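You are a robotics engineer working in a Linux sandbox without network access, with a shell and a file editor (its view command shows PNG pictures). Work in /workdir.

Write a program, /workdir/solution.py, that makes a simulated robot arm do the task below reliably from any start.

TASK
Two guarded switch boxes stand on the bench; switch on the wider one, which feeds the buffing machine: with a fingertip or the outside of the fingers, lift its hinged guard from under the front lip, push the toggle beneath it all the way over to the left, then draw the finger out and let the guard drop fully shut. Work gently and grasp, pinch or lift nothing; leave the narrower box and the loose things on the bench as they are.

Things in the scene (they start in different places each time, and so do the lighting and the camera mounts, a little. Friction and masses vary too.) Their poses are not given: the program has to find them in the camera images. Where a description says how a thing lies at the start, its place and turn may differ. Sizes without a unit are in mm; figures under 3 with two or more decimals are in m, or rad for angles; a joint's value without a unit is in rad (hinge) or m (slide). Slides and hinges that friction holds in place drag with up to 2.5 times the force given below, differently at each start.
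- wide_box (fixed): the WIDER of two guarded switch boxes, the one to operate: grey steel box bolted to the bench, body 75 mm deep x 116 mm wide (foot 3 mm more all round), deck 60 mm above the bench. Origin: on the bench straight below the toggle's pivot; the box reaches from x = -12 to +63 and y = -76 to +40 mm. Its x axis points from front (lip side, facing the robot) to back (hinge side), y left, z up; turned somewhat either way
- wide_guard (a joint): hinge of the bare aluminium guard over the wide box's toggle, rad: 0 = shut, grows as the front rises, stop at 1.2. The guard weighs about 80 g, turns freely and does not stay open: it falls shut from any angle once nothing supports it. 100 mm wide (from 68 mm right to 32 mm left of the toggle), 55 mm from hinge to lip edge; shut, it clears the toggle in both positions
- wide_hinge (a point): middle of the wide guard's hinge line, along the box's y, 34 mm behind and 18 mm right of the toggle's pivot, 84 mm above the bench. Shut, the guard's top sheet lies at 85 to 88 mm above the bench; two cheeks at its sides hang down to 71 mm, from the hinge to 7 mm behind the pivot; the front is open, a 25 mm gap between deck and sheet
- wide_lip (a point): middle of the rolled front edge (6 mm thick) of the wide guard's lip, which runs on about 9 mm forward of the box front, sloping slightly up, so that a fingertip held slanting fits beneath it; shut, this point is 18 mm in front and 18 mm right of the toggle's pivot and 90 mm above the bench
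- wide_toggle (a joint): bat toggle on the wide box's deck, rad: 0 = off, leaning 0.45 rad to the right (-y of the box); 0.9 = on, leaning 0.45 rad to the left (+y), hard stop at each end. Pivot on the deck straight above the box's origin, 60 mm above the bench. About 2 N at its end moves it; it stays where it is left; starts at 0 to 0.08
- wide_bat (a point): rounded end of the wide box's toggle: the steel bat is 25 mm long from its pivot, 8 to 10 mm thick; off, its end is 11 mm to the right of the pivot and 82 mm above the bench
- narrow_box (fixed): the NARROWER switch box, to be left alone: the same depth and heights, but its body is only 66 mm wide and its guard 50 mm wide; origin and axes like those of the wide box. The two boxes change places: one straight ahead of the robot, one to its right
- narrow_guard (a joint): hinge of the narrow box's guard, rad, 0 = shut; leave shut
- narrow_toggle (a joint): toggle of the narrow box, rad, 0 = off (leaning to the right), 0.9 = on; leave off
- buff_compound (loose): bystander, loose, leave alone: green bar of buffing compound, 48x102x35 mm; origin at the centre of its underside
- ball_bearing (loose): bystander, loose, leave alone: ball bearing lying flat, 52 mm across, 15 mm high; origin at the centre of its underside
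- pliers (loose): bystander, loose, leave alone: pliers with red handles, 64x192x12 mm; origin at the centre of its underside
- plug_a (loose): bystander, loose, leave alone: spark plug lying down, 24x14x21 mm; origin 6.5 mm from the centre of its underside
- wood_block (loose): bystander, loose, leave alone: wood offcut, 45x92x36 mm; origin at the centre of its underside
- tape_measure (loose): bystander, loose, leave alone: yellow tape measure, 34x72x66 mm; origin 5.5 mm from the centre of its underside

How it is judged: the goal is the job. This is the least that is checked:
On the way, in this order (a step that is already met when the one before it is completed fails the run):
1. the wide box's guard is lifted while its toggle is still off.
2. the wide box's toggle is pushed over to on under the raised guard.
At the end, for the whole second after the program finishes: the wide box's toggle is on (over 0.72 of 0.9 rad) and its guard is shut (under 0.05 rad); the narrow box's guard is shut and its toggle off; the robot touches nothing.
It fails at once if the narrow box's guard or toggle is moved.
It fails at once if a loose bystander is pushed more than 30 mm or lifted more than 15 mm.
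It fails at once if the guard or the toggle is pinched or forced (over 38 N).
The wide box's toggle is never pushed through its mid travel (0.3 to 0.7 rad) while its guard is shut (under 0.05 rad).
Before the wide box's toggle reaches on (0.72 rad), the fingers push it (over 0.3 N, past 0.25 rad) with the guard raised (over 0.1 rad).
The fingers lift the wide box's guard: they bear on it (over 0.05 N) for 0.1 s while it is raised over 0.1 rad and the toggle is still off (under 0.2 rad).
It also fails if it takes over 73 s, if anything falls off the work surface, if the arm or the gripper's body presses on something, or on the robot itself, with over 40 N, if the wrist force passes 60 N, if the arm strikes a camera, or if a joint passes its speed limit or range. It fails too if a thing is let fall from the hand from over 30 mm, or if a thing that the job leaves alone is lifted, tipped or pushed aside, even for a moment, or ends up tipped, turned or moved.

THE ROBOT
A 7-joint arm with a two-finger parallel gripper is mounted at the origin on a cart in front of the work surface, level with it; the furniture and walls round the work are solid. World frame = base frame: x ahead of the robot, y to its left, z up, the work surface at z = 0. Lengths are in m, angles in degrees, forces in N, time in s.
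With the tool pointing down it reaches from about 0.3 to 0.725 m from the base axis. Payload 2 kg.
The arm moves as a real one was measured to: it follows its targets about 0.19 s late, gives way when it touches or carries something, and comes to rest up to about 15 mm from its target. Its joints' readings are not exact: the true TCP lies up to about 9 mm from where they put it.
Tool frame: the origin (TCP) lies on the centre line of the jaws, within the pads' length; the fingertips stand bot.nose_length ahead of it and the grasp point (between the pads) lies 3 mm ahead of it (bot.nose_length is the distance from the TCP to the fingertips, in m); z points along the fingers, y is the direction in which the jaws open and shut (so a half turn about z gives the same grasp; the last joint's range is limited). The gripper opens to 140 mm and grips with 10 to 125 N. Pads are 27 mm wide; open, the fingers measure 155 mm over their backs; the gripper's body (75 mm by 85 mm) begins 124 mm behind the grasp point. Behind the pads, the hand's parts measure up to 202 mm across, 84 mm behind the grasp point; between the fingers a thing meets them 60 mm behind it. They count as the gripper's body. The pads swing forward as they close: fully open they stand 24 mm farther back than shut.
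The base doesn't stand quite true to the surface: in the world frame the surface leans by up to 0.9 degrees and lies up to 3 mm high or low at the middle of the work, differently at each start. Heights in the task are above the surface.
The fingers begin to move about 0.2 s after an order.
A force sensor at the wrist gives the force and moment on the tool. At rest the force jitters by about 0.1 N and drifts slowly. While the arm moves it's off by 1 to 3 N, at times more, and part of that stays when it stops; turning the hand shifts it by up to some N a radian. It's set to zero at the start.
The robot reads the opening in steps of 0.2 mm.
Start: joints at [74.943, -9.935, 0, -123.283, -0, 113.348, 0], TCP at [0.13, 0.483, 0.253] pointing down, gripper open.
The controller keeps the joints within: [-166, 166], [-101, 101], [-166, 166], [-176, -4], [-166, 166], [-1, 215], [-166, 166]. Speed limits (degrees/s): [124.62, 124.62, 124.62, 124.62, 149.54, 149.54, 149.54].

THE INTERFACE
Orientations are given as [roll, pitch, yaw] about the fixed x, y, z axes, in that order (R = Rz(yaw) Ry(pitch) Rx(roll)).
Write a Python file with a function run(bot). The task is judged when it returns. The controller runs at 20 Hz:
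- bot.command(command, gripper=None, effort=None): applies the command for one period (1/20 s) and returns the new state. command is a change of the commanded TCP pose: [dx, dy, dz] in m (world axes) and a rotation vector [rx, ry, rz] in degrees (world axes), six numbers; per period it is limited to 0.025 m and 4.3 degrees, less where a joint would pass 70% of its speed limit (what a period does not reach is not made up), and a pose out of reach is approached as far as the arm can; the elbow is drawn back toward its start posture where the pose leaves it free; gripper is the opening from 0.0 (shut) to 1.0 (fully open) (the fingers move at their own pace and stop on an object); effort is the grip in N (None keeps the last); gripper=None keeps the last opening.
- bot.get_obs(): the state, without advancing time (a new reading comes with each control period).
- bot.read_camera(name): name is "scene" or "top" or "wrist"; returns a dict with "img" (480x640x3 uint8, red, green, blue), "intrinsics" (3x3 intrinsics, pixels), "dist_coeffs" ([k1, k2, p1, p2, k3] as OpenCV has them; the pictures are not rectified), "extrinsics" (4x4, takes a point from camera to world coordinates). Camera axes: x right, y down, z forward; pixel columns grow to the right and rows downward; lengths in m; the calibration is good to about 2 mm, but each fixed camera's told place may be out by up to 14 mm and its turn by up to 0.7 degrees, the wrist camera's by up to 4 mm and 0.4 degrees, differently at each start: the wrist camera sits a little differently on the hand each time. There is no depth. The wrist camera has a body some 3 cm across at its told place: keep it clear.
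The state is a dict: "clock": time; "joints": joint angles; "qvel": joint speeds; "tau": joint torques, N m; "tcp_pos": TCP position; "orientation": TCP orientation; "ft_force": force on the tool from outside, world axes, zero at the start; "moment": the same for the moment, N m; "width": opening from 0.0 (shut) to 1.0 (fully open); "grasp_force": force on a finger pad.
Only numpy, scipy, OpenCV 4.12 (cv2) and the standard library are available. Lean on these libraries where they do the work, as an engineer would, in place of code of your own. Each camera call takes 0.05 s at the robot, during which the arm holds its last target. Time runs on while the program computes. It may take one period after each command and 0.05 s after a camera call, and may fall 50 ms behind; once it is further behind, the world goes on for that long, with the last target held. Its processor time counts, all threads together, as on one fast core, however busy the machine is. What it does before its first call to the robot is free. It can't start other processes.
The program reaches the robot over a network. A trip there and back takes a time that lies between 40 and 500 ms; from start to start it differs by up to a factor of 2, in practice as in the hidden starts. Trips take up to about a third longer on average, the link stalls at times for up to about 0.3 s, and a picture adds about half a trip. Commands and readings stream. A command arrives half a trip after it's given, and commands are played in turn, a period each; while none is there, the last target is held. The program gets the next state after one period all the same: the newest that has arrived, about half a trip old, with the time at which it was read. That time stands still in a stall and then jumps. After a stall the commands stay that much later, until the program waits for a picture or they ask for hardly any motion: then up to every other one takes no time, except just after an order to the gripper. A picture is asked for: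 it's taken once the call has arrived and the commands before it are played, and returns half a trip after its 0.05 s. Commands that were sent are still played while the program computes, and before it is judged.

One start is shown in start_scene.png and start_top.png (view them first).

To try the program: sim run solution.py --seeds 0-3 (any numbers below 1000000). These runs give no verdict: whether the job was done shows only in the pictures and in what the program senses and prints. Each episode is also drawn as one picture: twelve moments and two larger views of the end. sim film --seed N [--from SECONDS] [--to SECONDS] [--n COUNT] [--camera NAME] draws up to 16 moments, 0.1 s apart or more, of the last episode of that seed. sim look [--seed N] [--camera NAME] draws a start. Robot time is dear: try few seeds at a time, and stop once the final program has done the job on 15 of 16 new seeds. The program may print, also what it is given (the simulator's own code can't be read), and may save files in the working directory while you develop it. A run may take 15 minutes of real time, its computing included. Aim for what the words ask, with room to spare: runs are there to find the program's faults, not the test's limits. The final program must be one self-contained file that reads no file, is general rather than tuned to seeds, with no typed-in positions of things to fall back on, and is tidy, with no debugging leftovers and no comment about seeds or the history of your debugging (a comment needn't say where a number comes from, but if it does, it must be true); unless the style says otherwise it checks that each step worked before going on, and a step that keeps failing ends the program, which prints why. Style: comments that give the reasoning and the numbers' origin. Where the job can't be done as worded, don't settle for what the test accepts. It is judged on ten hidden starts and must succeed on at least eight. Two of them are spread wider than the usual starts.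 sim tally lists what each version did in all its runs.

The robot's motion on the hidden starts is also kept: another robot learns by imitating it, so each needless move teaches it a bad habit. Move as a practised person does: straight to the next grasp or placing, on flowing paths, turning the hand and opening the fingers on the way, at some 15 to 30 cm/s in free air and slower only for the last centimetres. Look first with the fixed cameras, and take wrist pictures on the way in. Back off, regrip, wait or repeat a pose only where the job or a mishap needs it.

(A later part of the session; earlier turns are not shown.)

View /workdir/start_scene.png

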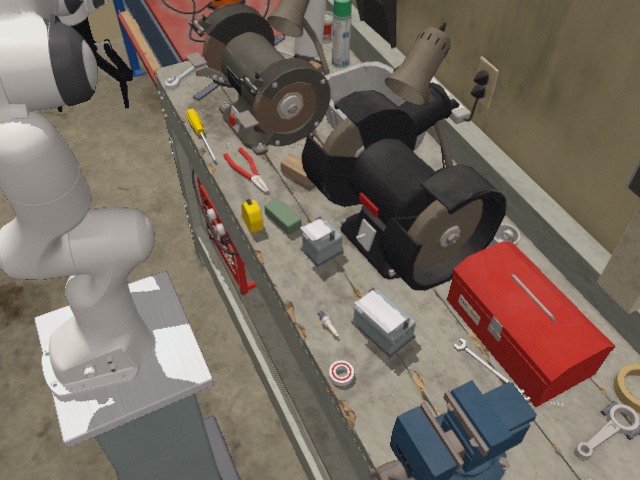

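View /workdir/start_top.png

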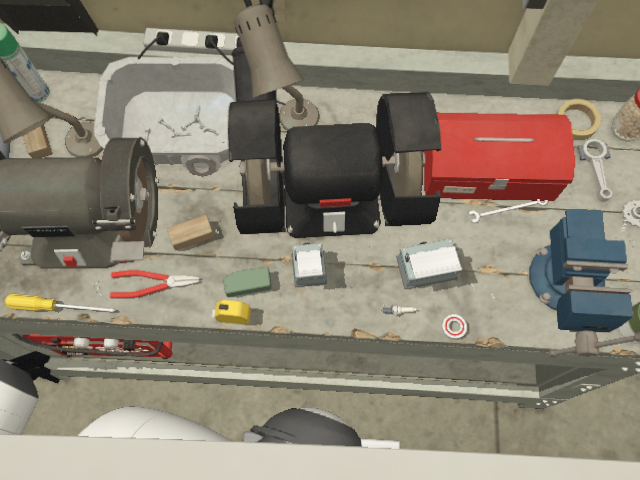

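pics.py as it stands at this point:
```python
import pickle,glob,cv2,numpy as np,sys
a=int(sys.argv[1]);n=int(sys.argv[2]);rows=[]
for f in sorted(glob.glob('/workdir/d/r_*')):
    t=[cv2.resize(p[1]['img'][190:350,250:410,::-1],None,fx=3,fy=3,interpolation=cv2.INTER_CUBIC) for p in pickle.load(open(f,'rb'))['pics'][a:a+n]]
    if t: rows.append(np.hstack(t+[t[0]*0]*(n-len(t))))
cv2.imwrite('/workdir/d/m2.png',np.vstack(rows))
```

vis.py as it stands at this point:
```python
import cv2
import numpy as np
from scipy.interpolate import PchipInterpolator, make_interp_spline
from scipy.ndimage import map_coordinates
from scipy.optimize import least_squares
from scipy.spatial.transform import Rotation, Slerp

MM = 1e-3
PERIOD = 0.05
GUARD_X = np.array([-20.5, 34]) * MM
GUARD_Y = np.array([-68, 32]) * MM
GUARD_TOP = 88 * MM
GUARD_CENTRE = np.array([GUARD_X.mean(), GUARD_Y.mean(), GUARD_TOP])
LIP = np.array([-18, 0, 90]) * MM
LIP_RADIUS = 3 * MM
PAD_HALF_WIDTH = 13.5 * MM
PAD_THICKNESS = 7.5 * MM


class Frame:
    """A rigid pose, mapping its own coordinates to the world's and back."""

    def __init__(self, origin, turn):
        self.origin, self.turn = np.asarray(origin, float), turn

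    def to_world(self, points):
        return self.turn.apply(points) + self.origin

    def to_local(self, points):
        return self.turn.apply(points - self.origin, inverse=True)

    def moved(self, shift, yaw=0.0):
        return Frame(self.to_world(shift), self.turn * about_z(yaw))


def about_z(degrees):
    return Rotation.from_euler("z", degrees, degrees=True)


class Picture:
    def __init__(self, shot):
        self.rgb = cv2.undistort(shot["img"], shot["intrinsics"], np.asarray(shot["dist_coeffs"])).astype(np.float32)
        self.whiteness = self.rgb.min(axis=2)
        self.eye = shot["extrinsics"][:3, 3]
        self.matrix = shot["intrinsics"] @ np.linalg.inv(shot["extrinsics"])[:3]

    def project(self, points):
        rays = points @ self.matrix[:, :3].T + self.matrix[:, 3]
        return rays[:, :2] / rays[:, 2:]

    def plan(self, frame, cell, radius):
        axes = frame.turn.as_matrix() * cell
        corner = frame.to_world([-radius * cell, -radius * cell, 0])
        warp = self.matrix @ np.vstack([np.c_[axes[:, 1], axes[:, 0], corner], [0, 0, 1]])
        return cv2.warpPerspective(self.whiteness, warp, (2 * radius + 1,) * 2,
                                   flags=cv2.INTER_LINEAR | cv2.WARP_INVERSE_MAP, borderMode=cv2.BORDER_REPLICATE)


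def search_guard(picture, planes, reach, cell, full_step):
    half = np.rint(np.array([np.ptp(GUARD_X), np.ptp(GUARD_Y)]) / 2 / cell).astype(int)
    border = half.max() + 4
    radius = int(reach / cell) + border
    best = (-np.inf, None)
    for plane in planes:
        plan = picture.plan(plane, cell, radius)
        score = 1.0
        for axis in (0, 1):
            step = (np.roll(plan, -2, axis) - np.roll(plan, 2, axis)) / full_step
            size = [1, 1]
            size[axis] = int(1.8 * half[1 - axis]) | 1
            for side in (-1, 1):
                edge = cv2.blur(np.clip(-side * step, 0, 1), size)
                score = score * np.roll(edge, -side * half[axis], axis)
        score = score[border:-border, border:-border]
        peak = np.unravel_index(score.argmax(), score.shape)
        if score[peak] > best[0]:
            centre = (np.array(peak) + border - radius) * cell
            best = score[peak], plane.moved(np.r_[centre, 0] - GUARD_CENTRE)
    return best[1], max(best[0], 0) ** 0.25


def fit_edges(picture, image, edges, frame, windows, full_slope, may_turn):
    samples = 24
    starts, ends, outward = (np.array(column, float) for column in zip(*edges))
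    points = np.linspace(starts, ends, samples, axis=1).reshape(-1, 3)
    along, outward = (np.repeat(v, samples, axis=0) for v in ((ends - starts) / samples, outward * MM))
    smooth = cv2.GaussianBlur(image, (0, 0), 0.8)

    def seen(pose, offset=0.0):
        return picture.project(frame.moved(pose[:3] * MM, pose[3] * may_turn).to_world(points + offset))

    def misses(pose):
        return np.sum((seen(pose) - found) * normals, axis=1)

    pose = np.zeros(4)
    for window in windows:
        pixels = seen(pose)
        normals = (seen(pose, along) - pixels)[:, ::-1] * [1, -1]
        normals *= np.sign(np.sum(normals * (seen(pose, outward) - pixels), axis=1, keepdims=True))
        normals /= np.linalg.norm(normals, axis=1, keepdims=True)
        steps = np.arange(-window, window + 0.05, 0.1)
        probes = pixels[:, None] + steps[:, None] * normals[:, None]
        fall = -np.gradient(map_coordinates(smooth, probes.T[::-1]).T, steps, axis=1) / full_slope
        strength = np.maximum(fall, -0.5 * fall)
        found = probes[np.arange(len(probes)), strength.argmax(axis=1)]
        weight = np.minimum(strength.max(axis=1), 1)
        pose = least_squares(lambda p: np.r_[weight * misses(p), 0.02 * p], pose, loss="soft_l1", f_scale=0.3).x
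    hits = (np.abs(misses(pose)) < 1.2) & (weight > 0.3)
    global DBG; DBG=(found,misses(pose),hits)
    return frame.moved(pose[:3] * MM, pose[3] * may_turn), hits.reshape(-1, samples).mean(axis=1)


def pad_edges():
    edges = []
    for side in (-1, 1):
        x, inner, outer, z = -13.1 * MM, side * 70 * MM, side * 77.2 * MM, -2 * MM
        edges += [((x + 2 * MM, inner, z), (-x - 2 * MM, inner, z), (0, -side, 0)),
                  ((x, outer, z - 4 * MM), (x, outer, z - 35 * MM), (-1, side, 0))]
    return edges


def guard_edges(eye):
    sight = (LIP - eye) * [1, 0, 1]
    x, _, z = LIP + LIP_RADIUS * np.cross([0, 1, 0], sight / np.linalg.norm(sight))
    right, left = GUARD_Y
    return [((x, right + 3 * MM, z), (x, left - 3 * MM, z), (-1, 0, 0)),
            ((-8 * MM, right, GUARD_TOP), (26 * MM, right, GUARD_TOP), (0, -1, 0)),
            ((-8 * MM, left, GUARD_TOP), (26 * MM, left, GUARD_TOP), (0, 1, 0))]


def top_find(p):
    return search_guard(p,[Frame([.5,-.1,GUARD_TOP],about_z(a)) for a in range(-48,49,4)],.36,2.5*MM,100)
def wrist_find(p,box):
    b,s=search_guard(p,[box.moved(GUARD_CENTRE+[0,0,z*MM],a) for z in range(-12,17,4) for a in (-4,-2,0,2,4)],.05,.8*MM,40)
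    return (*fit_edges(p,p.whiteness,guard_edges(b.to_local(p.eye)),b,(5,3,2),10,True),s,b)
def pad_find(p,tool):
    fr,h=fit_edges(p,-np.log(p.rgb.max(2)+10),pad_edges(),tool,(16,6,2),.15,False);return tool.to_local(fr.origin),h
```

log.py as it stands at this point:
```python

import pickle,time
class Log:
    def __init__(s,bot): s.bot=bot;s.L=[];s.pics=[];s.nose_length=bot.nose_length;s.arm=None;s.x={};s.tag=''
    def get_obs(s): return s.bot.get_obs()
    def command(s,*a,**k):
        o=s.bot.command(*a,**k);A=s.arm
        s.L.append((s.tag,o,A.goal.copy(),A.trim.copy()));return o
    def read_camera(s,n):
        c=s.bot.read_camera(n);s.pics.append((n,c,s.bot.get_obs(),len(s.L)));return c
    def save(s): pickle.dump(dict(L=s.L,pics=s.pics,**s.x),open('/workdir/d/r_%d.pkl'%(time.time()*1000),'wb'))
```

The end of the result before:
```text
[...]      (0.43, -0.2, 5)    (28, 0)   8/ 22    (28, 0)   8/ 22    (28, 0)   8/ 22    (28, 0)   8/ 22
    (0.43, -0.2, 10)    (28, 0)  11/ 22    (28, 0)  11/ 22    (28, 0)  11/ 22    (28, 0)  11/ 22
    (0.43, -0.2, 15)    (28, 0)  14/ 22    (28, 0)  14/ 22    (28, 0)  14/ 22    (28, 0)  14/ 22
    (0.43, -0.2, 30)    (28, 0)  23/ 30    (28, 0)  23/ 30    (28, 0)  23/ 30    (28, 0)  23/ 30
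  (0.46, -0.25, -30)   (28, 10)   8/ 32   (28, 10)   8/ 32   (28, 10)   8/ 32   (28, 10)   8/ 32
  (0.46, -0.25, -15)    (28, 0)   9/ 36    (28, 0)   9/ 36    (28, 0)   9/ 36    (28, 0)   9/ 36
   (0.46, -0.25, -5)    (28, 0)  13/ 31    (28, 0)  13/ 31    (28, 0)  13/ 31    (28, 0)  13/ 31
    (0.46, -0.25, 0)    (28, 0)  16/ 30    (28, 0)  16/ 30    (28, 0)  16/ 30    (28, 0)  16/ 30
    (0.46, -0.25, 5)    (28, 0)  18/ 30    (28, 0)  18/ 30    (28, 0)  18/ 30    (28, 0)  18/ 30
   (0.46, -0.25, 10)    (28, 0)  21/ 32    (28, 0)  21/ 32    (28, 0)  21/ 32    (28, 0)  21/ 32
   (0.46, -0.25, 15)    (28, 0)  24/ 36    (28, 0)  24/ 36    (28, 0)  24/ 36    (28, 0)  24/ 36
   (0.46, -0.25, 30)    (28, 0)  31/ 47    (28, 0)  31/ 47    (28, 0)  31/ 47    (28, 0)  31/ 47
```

```bash
cd /workdir; cat > solution.py <<'E'
"""Switch on the wider of two guarded switch boxes with the shut fingers.

A fixed camera finds the wide guard. One wrist picture on the way in places it
relative to the fingertip. The slanting finger then hooks under the lip, lifts
it, slides in beside the toggle with the guard resting on its front face,
pushes the toggle to its left stop and draws out, which lowers the guard.

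Lengths are in m unless multiplied by MM, angles in degrees, forces in N.
The box frame is the task's: origin below the toggle's pivot, x back, y left.
"""
import cv2
import numpy as np
from scipy.interpolate import PchipInterpolator, make_interp_spline
from scipy.ndimage import map_coordinates
from scipy.optimize import least_squares
from scipy.spatial.transform import Rotation, Slerp

MM = 1e-3
PERIOD = 0.05

# The wide box, from the task description.
GUARD_X = np.array([-21, 34]) * MM
GUARD_Y = np.array([-68, 32]) * MM
GUARD_TOP = 88 * MM
GUARD_CENTRE = np.array([GUARD_X.mean(), GUARD_Y.mean(), GUARD_TOP])
LIP = np.array([-18, 0, 90]) * MM
LIP_RADIUS = 3 * MM
DECK = 60 * MM
BAT_LEAN = 0.45  # rad, at either stop
BAT_RADIUS = 4 * MM

# The shut fingers end in a face 27 mm (pad width) by 15 mm (155 over the backs less 140 open).
TIP_HALF_WIDTH = 13.5 * MM
TIP_HALF_THICKNESS = 7.5 * MM

ATTEMPTS = 3


class Mishap(Exception):
    """A step did not work; the text says why."""


# ---------------------------------------------------------------- geometry

class Frame:
    """A rigid pose, mapping its own coordinates to the world's and back."""

    def __init__(self, origin, turn):
        self.origin, self.turn = np.asarray(origin, float), turn

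    def to_world(self, points):
        return self.turn.apply(points) + self.origin

    def to_local(self, points):
        return self.turn.apply(points - self.origin, inverse=True)

    def moved(self, shift, yaw=0.0):
        return Frame(self.to_world(shift), self.turn * about_z(yaw))


def about_z(angle):
    return Rotation.from_euler("z", angle, degrees=True)


def tool_frame(state):
    return Frame(state["tcp_pos"], Rotation.from_euler("xyz", state["orientation"], degrees=True))


# -------------------------------------------------------------- perception

class Picture:
    """An undistorted camera picture with its projection."""

    def __init__(self, shot):
        self.rgb = cv2.undistort(shot["img"], shot["intrinsics"],
                                 np.asarray(shot["dist_coeffs"])).astype(np.float32)
        # Bare aluminium is bright in all channels; the yellowish bench and painted things are not.
        self.whiteness = self.rgb.min(axis=2)
        self.eye = shot["extrinsics"][:3, 3]
        self.matrix = shot["intrinsics"] @ np.linalg.inv(shot["extrinsics"])[:3]

    def project(self, points):
        rays = points @ self.matrix[:, :3].T + self.matrix[:, 3]
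        return rays[:, :2] / rays[:, 2:]

    def plan(self, plane, cell, radius):
        """Whiteness on a square grid about the plane's origin; rows run along its x."""
        axes = plane.turn.as_matrix() * cell
        corner = plane.to_world([-radius * cell, -radius * cell, 0])
        warp = self.matrix @ np.vstack([np.c_[axes[:, 1], axes[:, 0], corner], [0, 0, 1]])
        return cv2.warpPerspective(self.whiteness, warp, (2 * radius + 1,) * 2,
                                   flags=cv2.INTER_LINEAR | cv2.WARP_INVERSE_MAP,
                                   borderMode=cv2.BORDER_REPLICATE)


def search_guard(picture, planes, reach, cell, full_step):
    """Slide the wide guard's rectangle over each plane; return the box and a score from 0 to 1.

    The score is the geometric mean of the four sides' contrast (full at `full_step` grey
    levels), so the half-as-wide guard of the other box, which can match only three, loses.
    """
    half = np.rint(np.array([np.ptp(GUARD_X), np.ptp(GUARD_Y)]) / 2 / cell).astype(int)
    border = half.max() + 4
    radius = int(reach / cell) + border
    box, best = None, -1.0
    for plane in planes:
        plan = picture.plan(plane, cell, radius)
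        score = 1.0
        for axis in (0, 1):
            step = (np.roll(plan, -2, axis) - np.roll(plan, 2, axis)) / full_step
            strip = [1, 1]
            strip[axis] = int(1.8 * half[1 - axis]) | 1
            for side in (-1, 1):
                contrast = cv2.blur(np.minimum(edge_strength(-side * step), 1), strip)
                score = score * np.roll(contrast, -side * half[axis], axis)
        score = score[border:-border, border:-border]
        peak = np.unravel_index(score.argmax(), score.shape)
        if score[peak] > best:
            centre = np.r_[(np.array(peak) + border - radius) * cell, 0]
            box, best = plane.moved(centre - GUARD_CENTRE), score[peak]
    return box, max(best, 0) ** 0.25


def edge_strength(fall):
    """Brightness should fall going outward, but a shadow can reverse that: count it less."""
    return np.maximum(fall, -0.4 * fall)


def fit_edges(picture, image, edges, frame, windows, full_slope, may_turn):
    """Shift (and yaw) `frame` until its edges, each (start, end, outward), lie on the image's.

    Each round searches across the edges within a narrower window, in pixels.
    Returns the fitted frame and, per edge, the share of its length that was found.
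    """
    samples = 24
    starts, ends, outward = (np.array(column, float) for column in zip(*edges))
    points = np.linspace(starts, ends, samples, axis=1).reshape(-1, 3)
    along = np.repeat((ends - starts) / samples, samples, axis=0)
    outward = np.repeat(outward * MM, samples, axis=0)
    smooth = cv2.GaussianBlur(image, (0, 0), 0.8)

    def placed(pose):
        return frame.moved(pose[:3] * MM, pose[3] if may_turn else 0.0)

    def seen(pose, offset=0.0):
        return picture.project(placed(pose).to_world(points + offset))

    def misses(pose):
        return np.sum((seen(pose) - found) * normals, axis=1)

    pose = np.zeros(4)
    for window in windows:
        pixels = seen(pose)
        normals = (seen(pose, along) - pixels)[:, ::-1] * [1, -1]
        normals *= np.sign(np.sum(normals * (seen(pose, outward) - pixels), axis=1, keepdims=True))
        normals /= np.linalg.norm(normals, axis=1, keepdims=True)
        steps = np.linspace(-window, window, 61)
        probes = pixels[:, None] + steps[:, None] * normals[:, None]
        profiles = map_coordinates(smooth, probes.T[::-1]).T
        strength = edge_strength(-np.gradient(profiles, steps, axis=1) / full_slope)
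        found = probes[np.arange(len(probes)), strength.argmax(axis=1)]
        weight = np.minimum(strength.max(axis=1), 1)
        # The weak pull towards the start holds whatever the edges leave undetermined.
        pose = least_squares(lambda p: np.r_[weight * misses(p), 0.02 * p], pose,
                             loss="soft_l1", f_scale=0.3).x
    hits = (np.abs(misses(pose)) < 1.2) & (weight > 0.3)
    return placed(pose), hits.reshape(-1, samples).mean(axis=1)


def find_box(bot):
    """Place the wide box with a fixed camera; its told pose makes this good to some 3 cm."""
    # The search covers the arm's reach ahead of the base and to its right, at any turn up to 48.
    planes = [Frame([0.5, -0.1, GUARD_TOP], about_z(yaw)) for yaw in range(-48, 49, 4)]
    for name in ("top", "scene"):
        box, score = search_guard(Picture(bot.read_camera(name)), planes, 0.3, 2.5 * MM, 100)
        if score > 0.53:  # measured: the wide guard scores over 0.6, anything else under 0.5
            return box
    raise Mishap("neither fixed camera shows the wide guard")


def calibrate_tip(bot):
    """The shut fingertip in the tool frame, as the wrist camera sees it.

    The camera may sit 4 mm off its told place. Measuring the open pads with it gives the
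    fingertip the same error as the box, so the error drops out between the two.
    """
    picture = Picture(bot.read_camera("wrist"))
    tool = tool_frame(bot.get_obs())
    # Open, the pads are 140 mm apart and stand 24 mm farther back than shut. Their rounded
    # corners put the visible outline about 0.4 mm inside the nominal one.
    x, z = TIP_HALF_WIDTH - 0.4 * MM, bot.nose_length - 24 * MM
    edges = []
    for side in (-1, 1):
        inner, outer = side * 70 * MM, side * 77.1 * MM
        edges += [((-x + 2 * MM, inner, z), (x - 2 * MM, inner, z), (0, -side, 0)),
                  ((-x, outer, z - 4 * MM), (-x, outer, z - 35 * MM), (-1, side, 0))]
    # On a log scale the black pads stand out more than any edge behind them.
    blackness = -np.log(picture.rgb.max(axis=2) + 10)
    pads, found = fit_edges(picture, blackness, edges, tool, (16, 6, 2), 0.15, may_turn=False)
    tip = np.array([0, 0, bot.nose_length])
    if found.min() < 0.5:
        print("The pads were not seen clearly: using the wrist camera's told place.")
        return tip
    return tip + tool.to_local(pads.origin)


def measure_box(picture, rough):
    """Place the box from a wrist picture of its shut guard; None if that is not seen clearly."""
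    # Heights span the arm's 9 mm and the bench's 3 mm of error; the reach, the fixed camera's.
    planes = [rough.moved(GUARD_CENTRE + [0, 0, z * MM], yaw)
              for z in range(-12, 17, 4) for yaw in (-4, -2, 0, 2, 4)]
    box, score = search_guard(picture, planes, 45 * MM, 0.8 * MM, 40)
    # The lip is a roll, so its outline lies where the line of sight grazes it. The 100 mm
    # between the two sides gives the distance. The back edge is often behind the finger.
    sight = (LIP - box.to_local(picture.eye)) * [1, 0, 1]
    x, _, z = LIP + LIP_RADIUS * np.cross([0, 1, 0], sight / np.linalg.norm(sight))
    right, left = GUARD_Y
    edges = [((x, right + 3 * MM, z), (x, left - 3 * MM, z), (-1, 0, 0)),
             ((-8 * MM, right, GUARD_TOP), (26 * MM, right, GUARD_TOP), (0, -1, 0)),
             ((-8 * MM, left, GUARD_TOP), (26 * MM, left, GUARD_TOP), (0, 1, 0))]
    box, found = fit_edges(picture, picture.whiteness, edges, box, (5, 3, 2), 10, may_turn=True)
    return box if score > 0.45 and found[0] > 0.5 and found[1:].min() > 0.25 else None


# ------------------------------------------------------------------ motion

def smooth_path(waypoints, start_speed, end_speed):
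    """Time a curve through (point, speed) pairs: per period, the point and the share done."""
    acceleration = 0.6
    points, speeds = (np.array(column, float) for column in zip(*waypoints))
    knots = np.r_[0, np.cumsum(np.linalg.norm(np.diff(points, axis=0), axis=1) + 1e-6)]
    fine = np.linspace(0, knots[-1], 400)
    curve = PchipInterpolator(knots, points)(fine)  # does not overshoot its waypoints
    lengths = np.linalg.norm(np.diff(curve, axis=0), axis=1) + 1e-9
    done = np.r_[0, np.cumsum(lengths)]
    speed = np.minimum.reduce([np.interp(fine, knots, speeds),
                               np.sqrt(start_speed ** 2 + 2 * acceleration * done),
                               np.sqrt(end_speed ** 2 + 2 * acceleration * (done[-1] - done))])
    times = np.r_[0, np.cumsum(2 * lengths / (speed[1:] + speed[:-1]))]
    ticks = np.linspace(0, times[-1], int(np.ceil(times[-1] / PERIOD)) + 1)[1:]
    return zip(make_interp_spline(times, curve, k=1)(ticks), np.interp(ticks, times, done / done[-1]))


class Arm:
    """Streams fingertip targets and trims out the 5 to 10 mm by which friction stops it short."""

    MEMORY = 40  # periods, more than the slowest link and the arm's lag together

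    def __init__(self, bot, tip_offset):
        self.bot, self.tip_offset = bot, tip_offset
        self.state = bot.get_obs()
        self.goal, self.turn = self.tip, tool_frame(self.state).turn
        self.speed = 0.0
        self.trim = np.zeros(3)
        self.lag = 0  # periods from sending a target to reading its effect
        self.sent = [self.goal] * self.MEMORY
        self.in_free_air = [False] * self.MEMORY
        self.forces = [np.zeros(3)] * self.MEMORY
        self.force_zero = np.zeros(3)

    @property
    def tip(self):
        return tool_frame(self.state).to_world(self.tip_offset)

    @property
    def force(self):
        """Contact force; the median of three readings drops the spikes of first touches."""
        return np.median(self.forces[-3:], axis=0) - self.force_zero

    def zero_force(self):
        self.force_zero = np.median(self.forces[-10:], axis=0)

    def step(self, goal, turn=None, free=False):
        """Send one period's target. The trim learns only from targets marked `free`."""
        turn = self.turn if turn is None else turn
        target = goal + self.trim
        swing = turn.apply(self.tip_offset) - self.turn.apply(self.tip_offset)
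        spin = (turn * self.turn.inv()).as_rotvec(degrees=True)
        self.state = self.bot.command(np.r_[target - self.sent[-1] - swing, spin], gripper=0.0)
        self.goal, self.turn = goal, turn
        self.sent.append(target)
        self.in_free_air.append(free)
        self.forces.append(self.state["ft_force"])
        if self.in_free_air[-1 - self.lag] and np.linalg.norm(self.force) < 3.5:
            self._learn_trim()

    def _learn_trim(self):
        # Compare the reading with the target that caused it. The link's delay wanders by a few
        # periods, so take the kindest match, lest lateness be mistaken for an offset.
        ages = np.linspace(max(self.lag - 2, 0), self.lag + 3, 21)
        past = make_interp_spline(np.arange(self.MEMORY), self.sent[:-self.MEMORY - 1:-1], k=1)(ages)
        change = min(past - self.tip - self.trim, key=np.linalg.norm)
        self.trim = np.clip(self.trim + 0.25 * change, -15 * MM, 15 * MM)

    def follow(self, waypoints, turn=None, end_speed=0.0, free=False, force_limit=np.inf):
        """Move through (point, speed) pairs, turning the hand to `turn` on the way."""
        turning = Slerp([0, 1], Rotation.concatenate([self.turn, self.turn if turn is None else turn]))
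        start_speed, self.speed = self.speed, 0.0
        start = (self.goal, waypoints[0][1])
        for point, share in smooth_path([start, *waypoints], start_speed, end_speed):
            self.step(point, turning(share), free)
            self.check_force(force_limit)
            yield share
        self.speed = end_speed

    def check_force(self, limit):
        if np.linalg.norm(self.force) > limit:
            raise Mishap(f"the finger met {np.linalg.norm(self.force):.0f} N where it should move freely")

    def look(self):
        picture = Picture(self.bot.read_camera("wrist"))
        self.state = self.bot.get_obs()
        # All earlier targets have been played by the time the picture returns.
        self.sent += [self.sent[-1]] * self.lag
        self.in_free_air += [False] * self.lag
        return picture
E
python3 - <<'E'
s=open('/workdir/solution.py').read()
s=s.replace("""            self.check_force(force_limit)
            yield share
        self.speed = end_speed
""","""            self.check_force(force_limit)
        self.speed = end_speed

    def cross_to(self, goal, turn):
        \"\"\"Swing over to `goal` in free air, and time the link and the arm on the way.\"\"\"
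        # A straight line would pass too near the base for the elbow, and a wide arc too near
        # the machines behind the boxes: pass half way round at a radius of 0.45 m.
        azimuth = np.mean([np.arctan2(p[1], p[0]) for p in (self.goal, goal)])
        via = [0.45 * np.cos(azimuth), 0.45 * np.sin(azimuth), (self.goal[2] + goal[2]) / 2]
        self.follow([(via, 0.29), (goal, 0.29)], turn)
        # The delay is the shift that best lays the last second's readings on the targets.
        sent, reached = np.array(self.sent), np.array(self.reached[-20:])
        misfit = [np.linalg.norm(sent[:len(sent) - lag][-20:] - reached) for lag in range(30)]
        self.lag = int(np.argmin(misfit))
        self.zero_force()  # turning the hand has shifted the sensor by several N
""")
s=s.replace("""        self.in_free_air = [False] * self.MEMORY
""","""        self.in_free_air = [False] * self.MEMORY
        self.reached = []
""").replace("""        self.forces.append(""","""        self.reached.append(self.tip)
        self.forces.append(""")
s+='''

# ----------------------------------------------------------------- the job

class Stance:
    """How the finger is held at the box, and the places that follow from that.

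    `slant` tips the finger forward so that its front face gets under the lip. `lean` tips it
    sideways about that face's normal, so the face stays flat on the lip; positive points the
    finger to the left.
    """

    def __init__(self, box, slant, lean):
        self.box, self.slant, self.lean = box, slant, lean
        attitude = Rotation.from_euler("YX", [-slant, 180 + lean], degrees=True)
        self.turn = box.turn * attitude
        self.axis = attitude.apply([0, 0, 1])
        self.to_front = attitude.apply([TIP_HALF_WIDTH, 0, 0])
        self.to_left = attitude.apply([0, -TIP_HALF_THICKNESS, 0])
        # Enter between the bat (out to y = -16) and the guard's right cheek (y = -68), shifted
        # against the lean so that the upper part of the finger has room as well.
        self.entry_y = -37 + 4 * lean / 30
        # The tip's front edge goes in to x = 20, so the bat meets the low rear part of its left
        # edge. That edge is to cross x = 0 at 73 mm: 9 mm below the bat's end, and high enough
        # for the tip's lowest corner to clear the deck.
        self.push_x = 20
        self.push_z = (73 + (self.push_x + self.to_left[0] / MM) * np.tan(np.radians(slant))
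                       - self.to_left[2] / MM)

    @classmethod
    def choose(cls, box, leans=range(-30, 21, 5)):
        """The best slant, with the least lean, that the elbow allows.

        Slanting draws the wrist towards the base, where the elbow runs out of travel; leaning
        swings it clear to the side. More than 20 to the left would take the finger off the
        guard's right end.
        """
        options = [cls(box, slant, lean) for slant in range(28, 17, -2) for lean in leans]
        return min(options, key=lambda s: (s.cramp(), abs(s.lean) + 4 * (28 - s.slant)))

    def cramp(self):
        """How much too near the shoulder the wrist is when the finger is in front of the lip.

        The wrist is 0.351 m behind the tip and the shoulder 0.333 m above the base. In a
        kinematic model of the arm these distances keep the elbow over 5 degrees from its limit;
        less will do with the hand leaning out on the left, the side the arm comes from.
        """
        wrist = self.tip_at(-33, -40, 68) - self.turn.apply([0, 0, 0.351])
        needed = 0.30 if self.lean <= -15 else 0.33
        return max(0.0, needed - np.linalg.norm(wrist - [0, 0, 0.333]))

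    def tip_at(self, x, y, z):
        """The fingertip's centre in the world when its front edge is at box x, y, z in mm."""
        return self.box.to_world(np.array([x, y, z]) * MM - self.to_front)

    def front_edge(self, tip):
        """The inverse of `tip_at`."""
        return (self.box.to_local(tip) + self.to_front) / MM

    def viewpoint(self, x=-10):
        """Some 75 mm above the guard, with the finger hiding neither of its sides."""
        return self.tip_at(x, -22 + 50 * self.axis[1] / self.axis[2], 170)

    def stop_y(self, z):
        """The front edge's y at which, at height z, the finger has the bat on its left stop."""
        height = z - self.push_z + 73 - DECK / MM
        return height * np.tan(BAT_LEAN) - (BAT_RADIUS / np.cos(BAT_LEAN) + self.to_left[1]) / MM


def sight_box(arm, stance):
    """Measure the box with the wrist camera, moving for a better view only if need be."""
    for shift in (None, (15, 20, 15), (15, -20, 15)):
        if shift:
            arm.follow([(stance.viewpoint() + stance.box.turn.apply(shift) * MM, 0.15)])
        box = measure_box(arm.look(), stance.box)
        if box is not None:
            return Stance.choose(box, leans=[stance.lean])
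    raise Mishap("the wrist camera does not show the shut guard")


def lift_guard(arm, stance):
    """Hook under the lip, raise the guard and slide in beneath it to the right of the bat."""
    at, y = stance.tip_at, stance.entry_y
    limit = 14  # the guard weighs under 1 N; this much means a jam

    # Down past the lip (x = -21) with 15 mm to spare, and forward until the front edge is 20 mm
    # below it, with the front face just short of touching.
    touch = -21 + 20 * np.tan(np.radians(stance.slant))
    arm.follow([(at(-36, y, 100), 0.15), (at(-31, y, 73), 0.09), (at(touch - 10, y, 67), 0.04)],
               stance.turn, end_speed=0.04, free=True, force_limit=limit)
    arm.zero_force()

    # The pad's friction, about 1, locks the guard if it is wedged forward before it has opened
    # some 0.3 rad. So go up first, inside the lip's arc. Joint friction swallows about 12 mm of
    # the rise, which these heights include.
    arm.follow([(at(touch - 3.5, y, 73), 0.04), (at(touch - 2, y, 88), 0.07),
                (at(touch + 2, y, 104), 0.07), (at(touch + 11, y, 112), 0.06),
                (at(touch + 21, y, 102), 0.06)], end_speed=0.06, force_limit=limit)

    # Slide in along the finger and start across the gap to the bat while the readings catch up.
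    arm.follow([(at(stance.push_x, y, stance.push_z), 0.04),
                (at(stance.push_x, y + 7, stance.push_z), 0.015)], free=True, force_limit=limit)

    # The tip can be here only with the guard raised. Its height matters most for the push.
    for _ in range(int(4 / PERIOD)):
        x, _, z = stance.front_edge(arm.tip)
        if abs(x - stance.push_x) < 6 and abs(z - stance.push_z) < 3:
            return
        arm.step(arm.goal, free=True)
        arm.check_force(limit)
    raise Mishap("the finger did not get in under the guard")


def push_toggle(arm, stance):
    """Push left until the toggle is felt to stand against its stop."""
    left = stance.box.turn.apply([0, 1, 0])
    trace = []
    for _ in range(int(10 / PERIOD)):
        _, y, z = stance.front_edge(arm.tip)
        push = -arm.force @ left
        trace.append((y, push))
        # A moving toggle takes a nearly steady force. At the stop the force climbs while the
        # finger stands still, and that must happen where the geometry puts the stop.
        push_before = next((p for where, p in reversed(trace) if where < y - 2), push)
        beyond = y - stance.stop_y(z)
        if push > max(push_before + 3.5, 7) and beyond > -6:
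            print(f"Toggle on its stop: {push:.1f} N, {beyond:+.1f} mm from the expected place.")
            return
        if beyond > 10:
            raise Mishap("the finger passed over the toggle")
        if push > 22:
            raise Mishap(f"the toggle sticks {-beyond:.0f} mm short of its stop")
        # The arm yields about 3 mm per N and is read up to 0.8 s late: slowing down as the
        # force grows keeps the overshoot to some 3 N.
        speed = np.clip(3.5 * (14 - push), 14, 40) * MM
        arm.step(arm.goal + left * speed * PERIOD, free=y < -26)
    raise Mishap("the toggle's stop was not felt")


def draw_out(arm, stance):
    """Take the load off, back out level so the guard slides down shut, and rise clear of it."""
    at = stance.tip_at
    x, y, z = stance.front_edge(arm.tip)
    z = min(z, 86)  # above this the guard would drop off the tip instead of being set down
    # The target lies well beyond the sprung finger, so it first has to come back to it.
    route = [(at(x, y - 5, z), 0.09)]
    if x > -10:
        route += [(at(x - 10, y - 9, z), 0.06), (at(-20, y - 9, 80), 0.06)]
    route += [(at(-38, y - 9, 86), 0.1), (at(-42, y - 9, 115), 0.18), (stance.viewpoint(-30), 0.2)]
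    arm.follow(route)


def switch_on(bot):
    stance = Stance.choose(find_box(bot))
    arm = Arm(bot, calibrate_tip(bot))
    arm.cross_to(stance.viewpoint(), stance.turn)
    for attempt in range(1, ATTEMPTS + 1):
        stance = sight_box(arm, stance)
        try:
            lift_guard(arm, stance)
            push_toggle(arm, stance)
            break
        except Mishap as mishap:
            print(f"Attempt {attempt}: {mishap}.")
        finally:
            draw_out(arm, stance)
    else:
        raise Mishap(f"the toggle was not switched in {ATTEMPTS} attempts")

    # A shut guard shows the same outline in the same place as before it was lifted.
    box = measure_box(arm.look(), stance.box)
    if box is None or np.linalg.norm(box.origin - stance.box.origin) > 8 * MM:
        raise Mishap("the toggle is on, but the guard could not be seen to be shut")
    print("The wide box is switched on and its guard is shut.")


def run(bot):
    try:
        switch_on(bot)
    except Mishap as mishap:
        print(f"Stopped: {mishap}.")
'''
open('/workdir/solution.py','w').write(s)
E
cat > devtail.py <<'E'

import pickle,time
class Log:
    def __init__(s,bot): s.bot=bot;s.L=[];s.pics=[];s.nose_length=bot.nose_length;s.arm=None;s.x={};s.tag=''
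    def get_obs(s): return s.bot.get_obs()
    def command(s,*a,**k):
        o=s.bot.command(*a,**k);A=s.arm
        s.L.append((s.tag,o,A.goal.copy(),A.trim.copy()));return o
    def read_camera(s,n):
        c=s.bot.read_camera(n);s.pics.append((n,c,s.bot.get_obs(),len(s.L)));return c
    def save(s): pickle.dump(dict(L=s.L,pics=s.pics,**s.x),open('/workdir/d/r_%d.pkl'%(time.time()*1000),'wb'))
_run=run
PEEK=True
def run(bot):
    bot=Log(bot);G=globals();init=Arm.__init__
    def ini(a,*k): init(a,*k);bot.arm=a
    Arm.__init__=ini
    def wrap(n):
        f=G[n]
        def g(arm,st):
            bot.tag=n[:4];b=st.box
            if n=='lift_guard' and 'O' not in bot.x:
                bot.x.update(O=b.origin,yaw=b.turn.as_rotvec(degrees=True)[2],off=arm.tip_offset,t=st.slant,s=st.lean,lag=arm.lag);print('box',b.origin.round(3),round(bot.x['yaw']),st.slant,st.lean,'lag',arm.lag,'cal',(arm.tip_offset*1000).round(1))
            if n=='draw_out' and PEEK: bot.read_camera('wrist')
            print(n,'%.1f'%arm.state['clock'],end='; ')
            return f(arm,st)
        G[n]=g
    for n in('lift_guard','push_toggle','draw_out'): wrap(n)
    try: _run(bot)
    finally: bot.save()
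E
cat > go.sh <<'E'
cd /workdir; mv d/r_* old 2>/dev/null; cat solution.py devtail.py > dev.py; sim run dev.py --seeds $1 | grep -v drawn; python3 plot.py 0; python3 pics.py 2 3
E
sh go.sh 0-2
```

View /workdir/d/m.png

View /workdir/d/m2.png

```text
seed 0: ran (14.96 s, 0.42 s of it while the program computed)
  peaks (forces smoothed over 0.04 s; joint_speed as a share of its limit): {'wrist_N': 13.42, 'joint_speed': 0.28}
  printed:
    box [0.469 0.063 0.01 ] -2 26 -15 lag 11 cal [ 1.3 -0.9 20. ]
    lift_guard 4.0; push_toggle 7.7; Toggle on its stop: 8.8 N, +3.1 mm from the expected place.
    draw_out 9.9; The wide box is switched on and its guard is shut.
seed 1: ran (17.2 s, 0.31 s of it while the program computed)
  peaks (forces smoothed over 0.04 s; joint_speed as a share of its limit): {'wrist_N': 17.8, 'joint_speed': 0.62}
  printed:
    box [ 0.532 -0.279  0.003] 10 28 0 lag 11 cal [ 0.7  2.8 20.4]
    lift_guard 5.3; push_toggle 9.7; Toggle on its stop: 11.8 N, +4.5 mm from the expected place.
    draw_out 12.0; The wide box is switched on and its guard is shut.
seed 2: ran (20.35 s, 0.54 s of it while the program computed)
  peaks (forces smoothed over 0.04 s; joint_speed as a share of its limit): {'wrist_N': 22.53, 'joint_speed': 0.28}
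  printed:
    box [ 0.472 -0.014  0.005] -3 24 -20 lag 10 cal [ 2.1 -0.6 21.4]
    lift_guard 4.1; Attempt 1: the finger met 15 N where it should move freely.
    draw_out 7.0; lift_guard 9.6; push_toggle 13.2; Toggle on its stop: 9.2 N, +0.6 mm from the expected place.
    draw_out 15.4; The wide box is switched on and its guard is shut.
3 run
```

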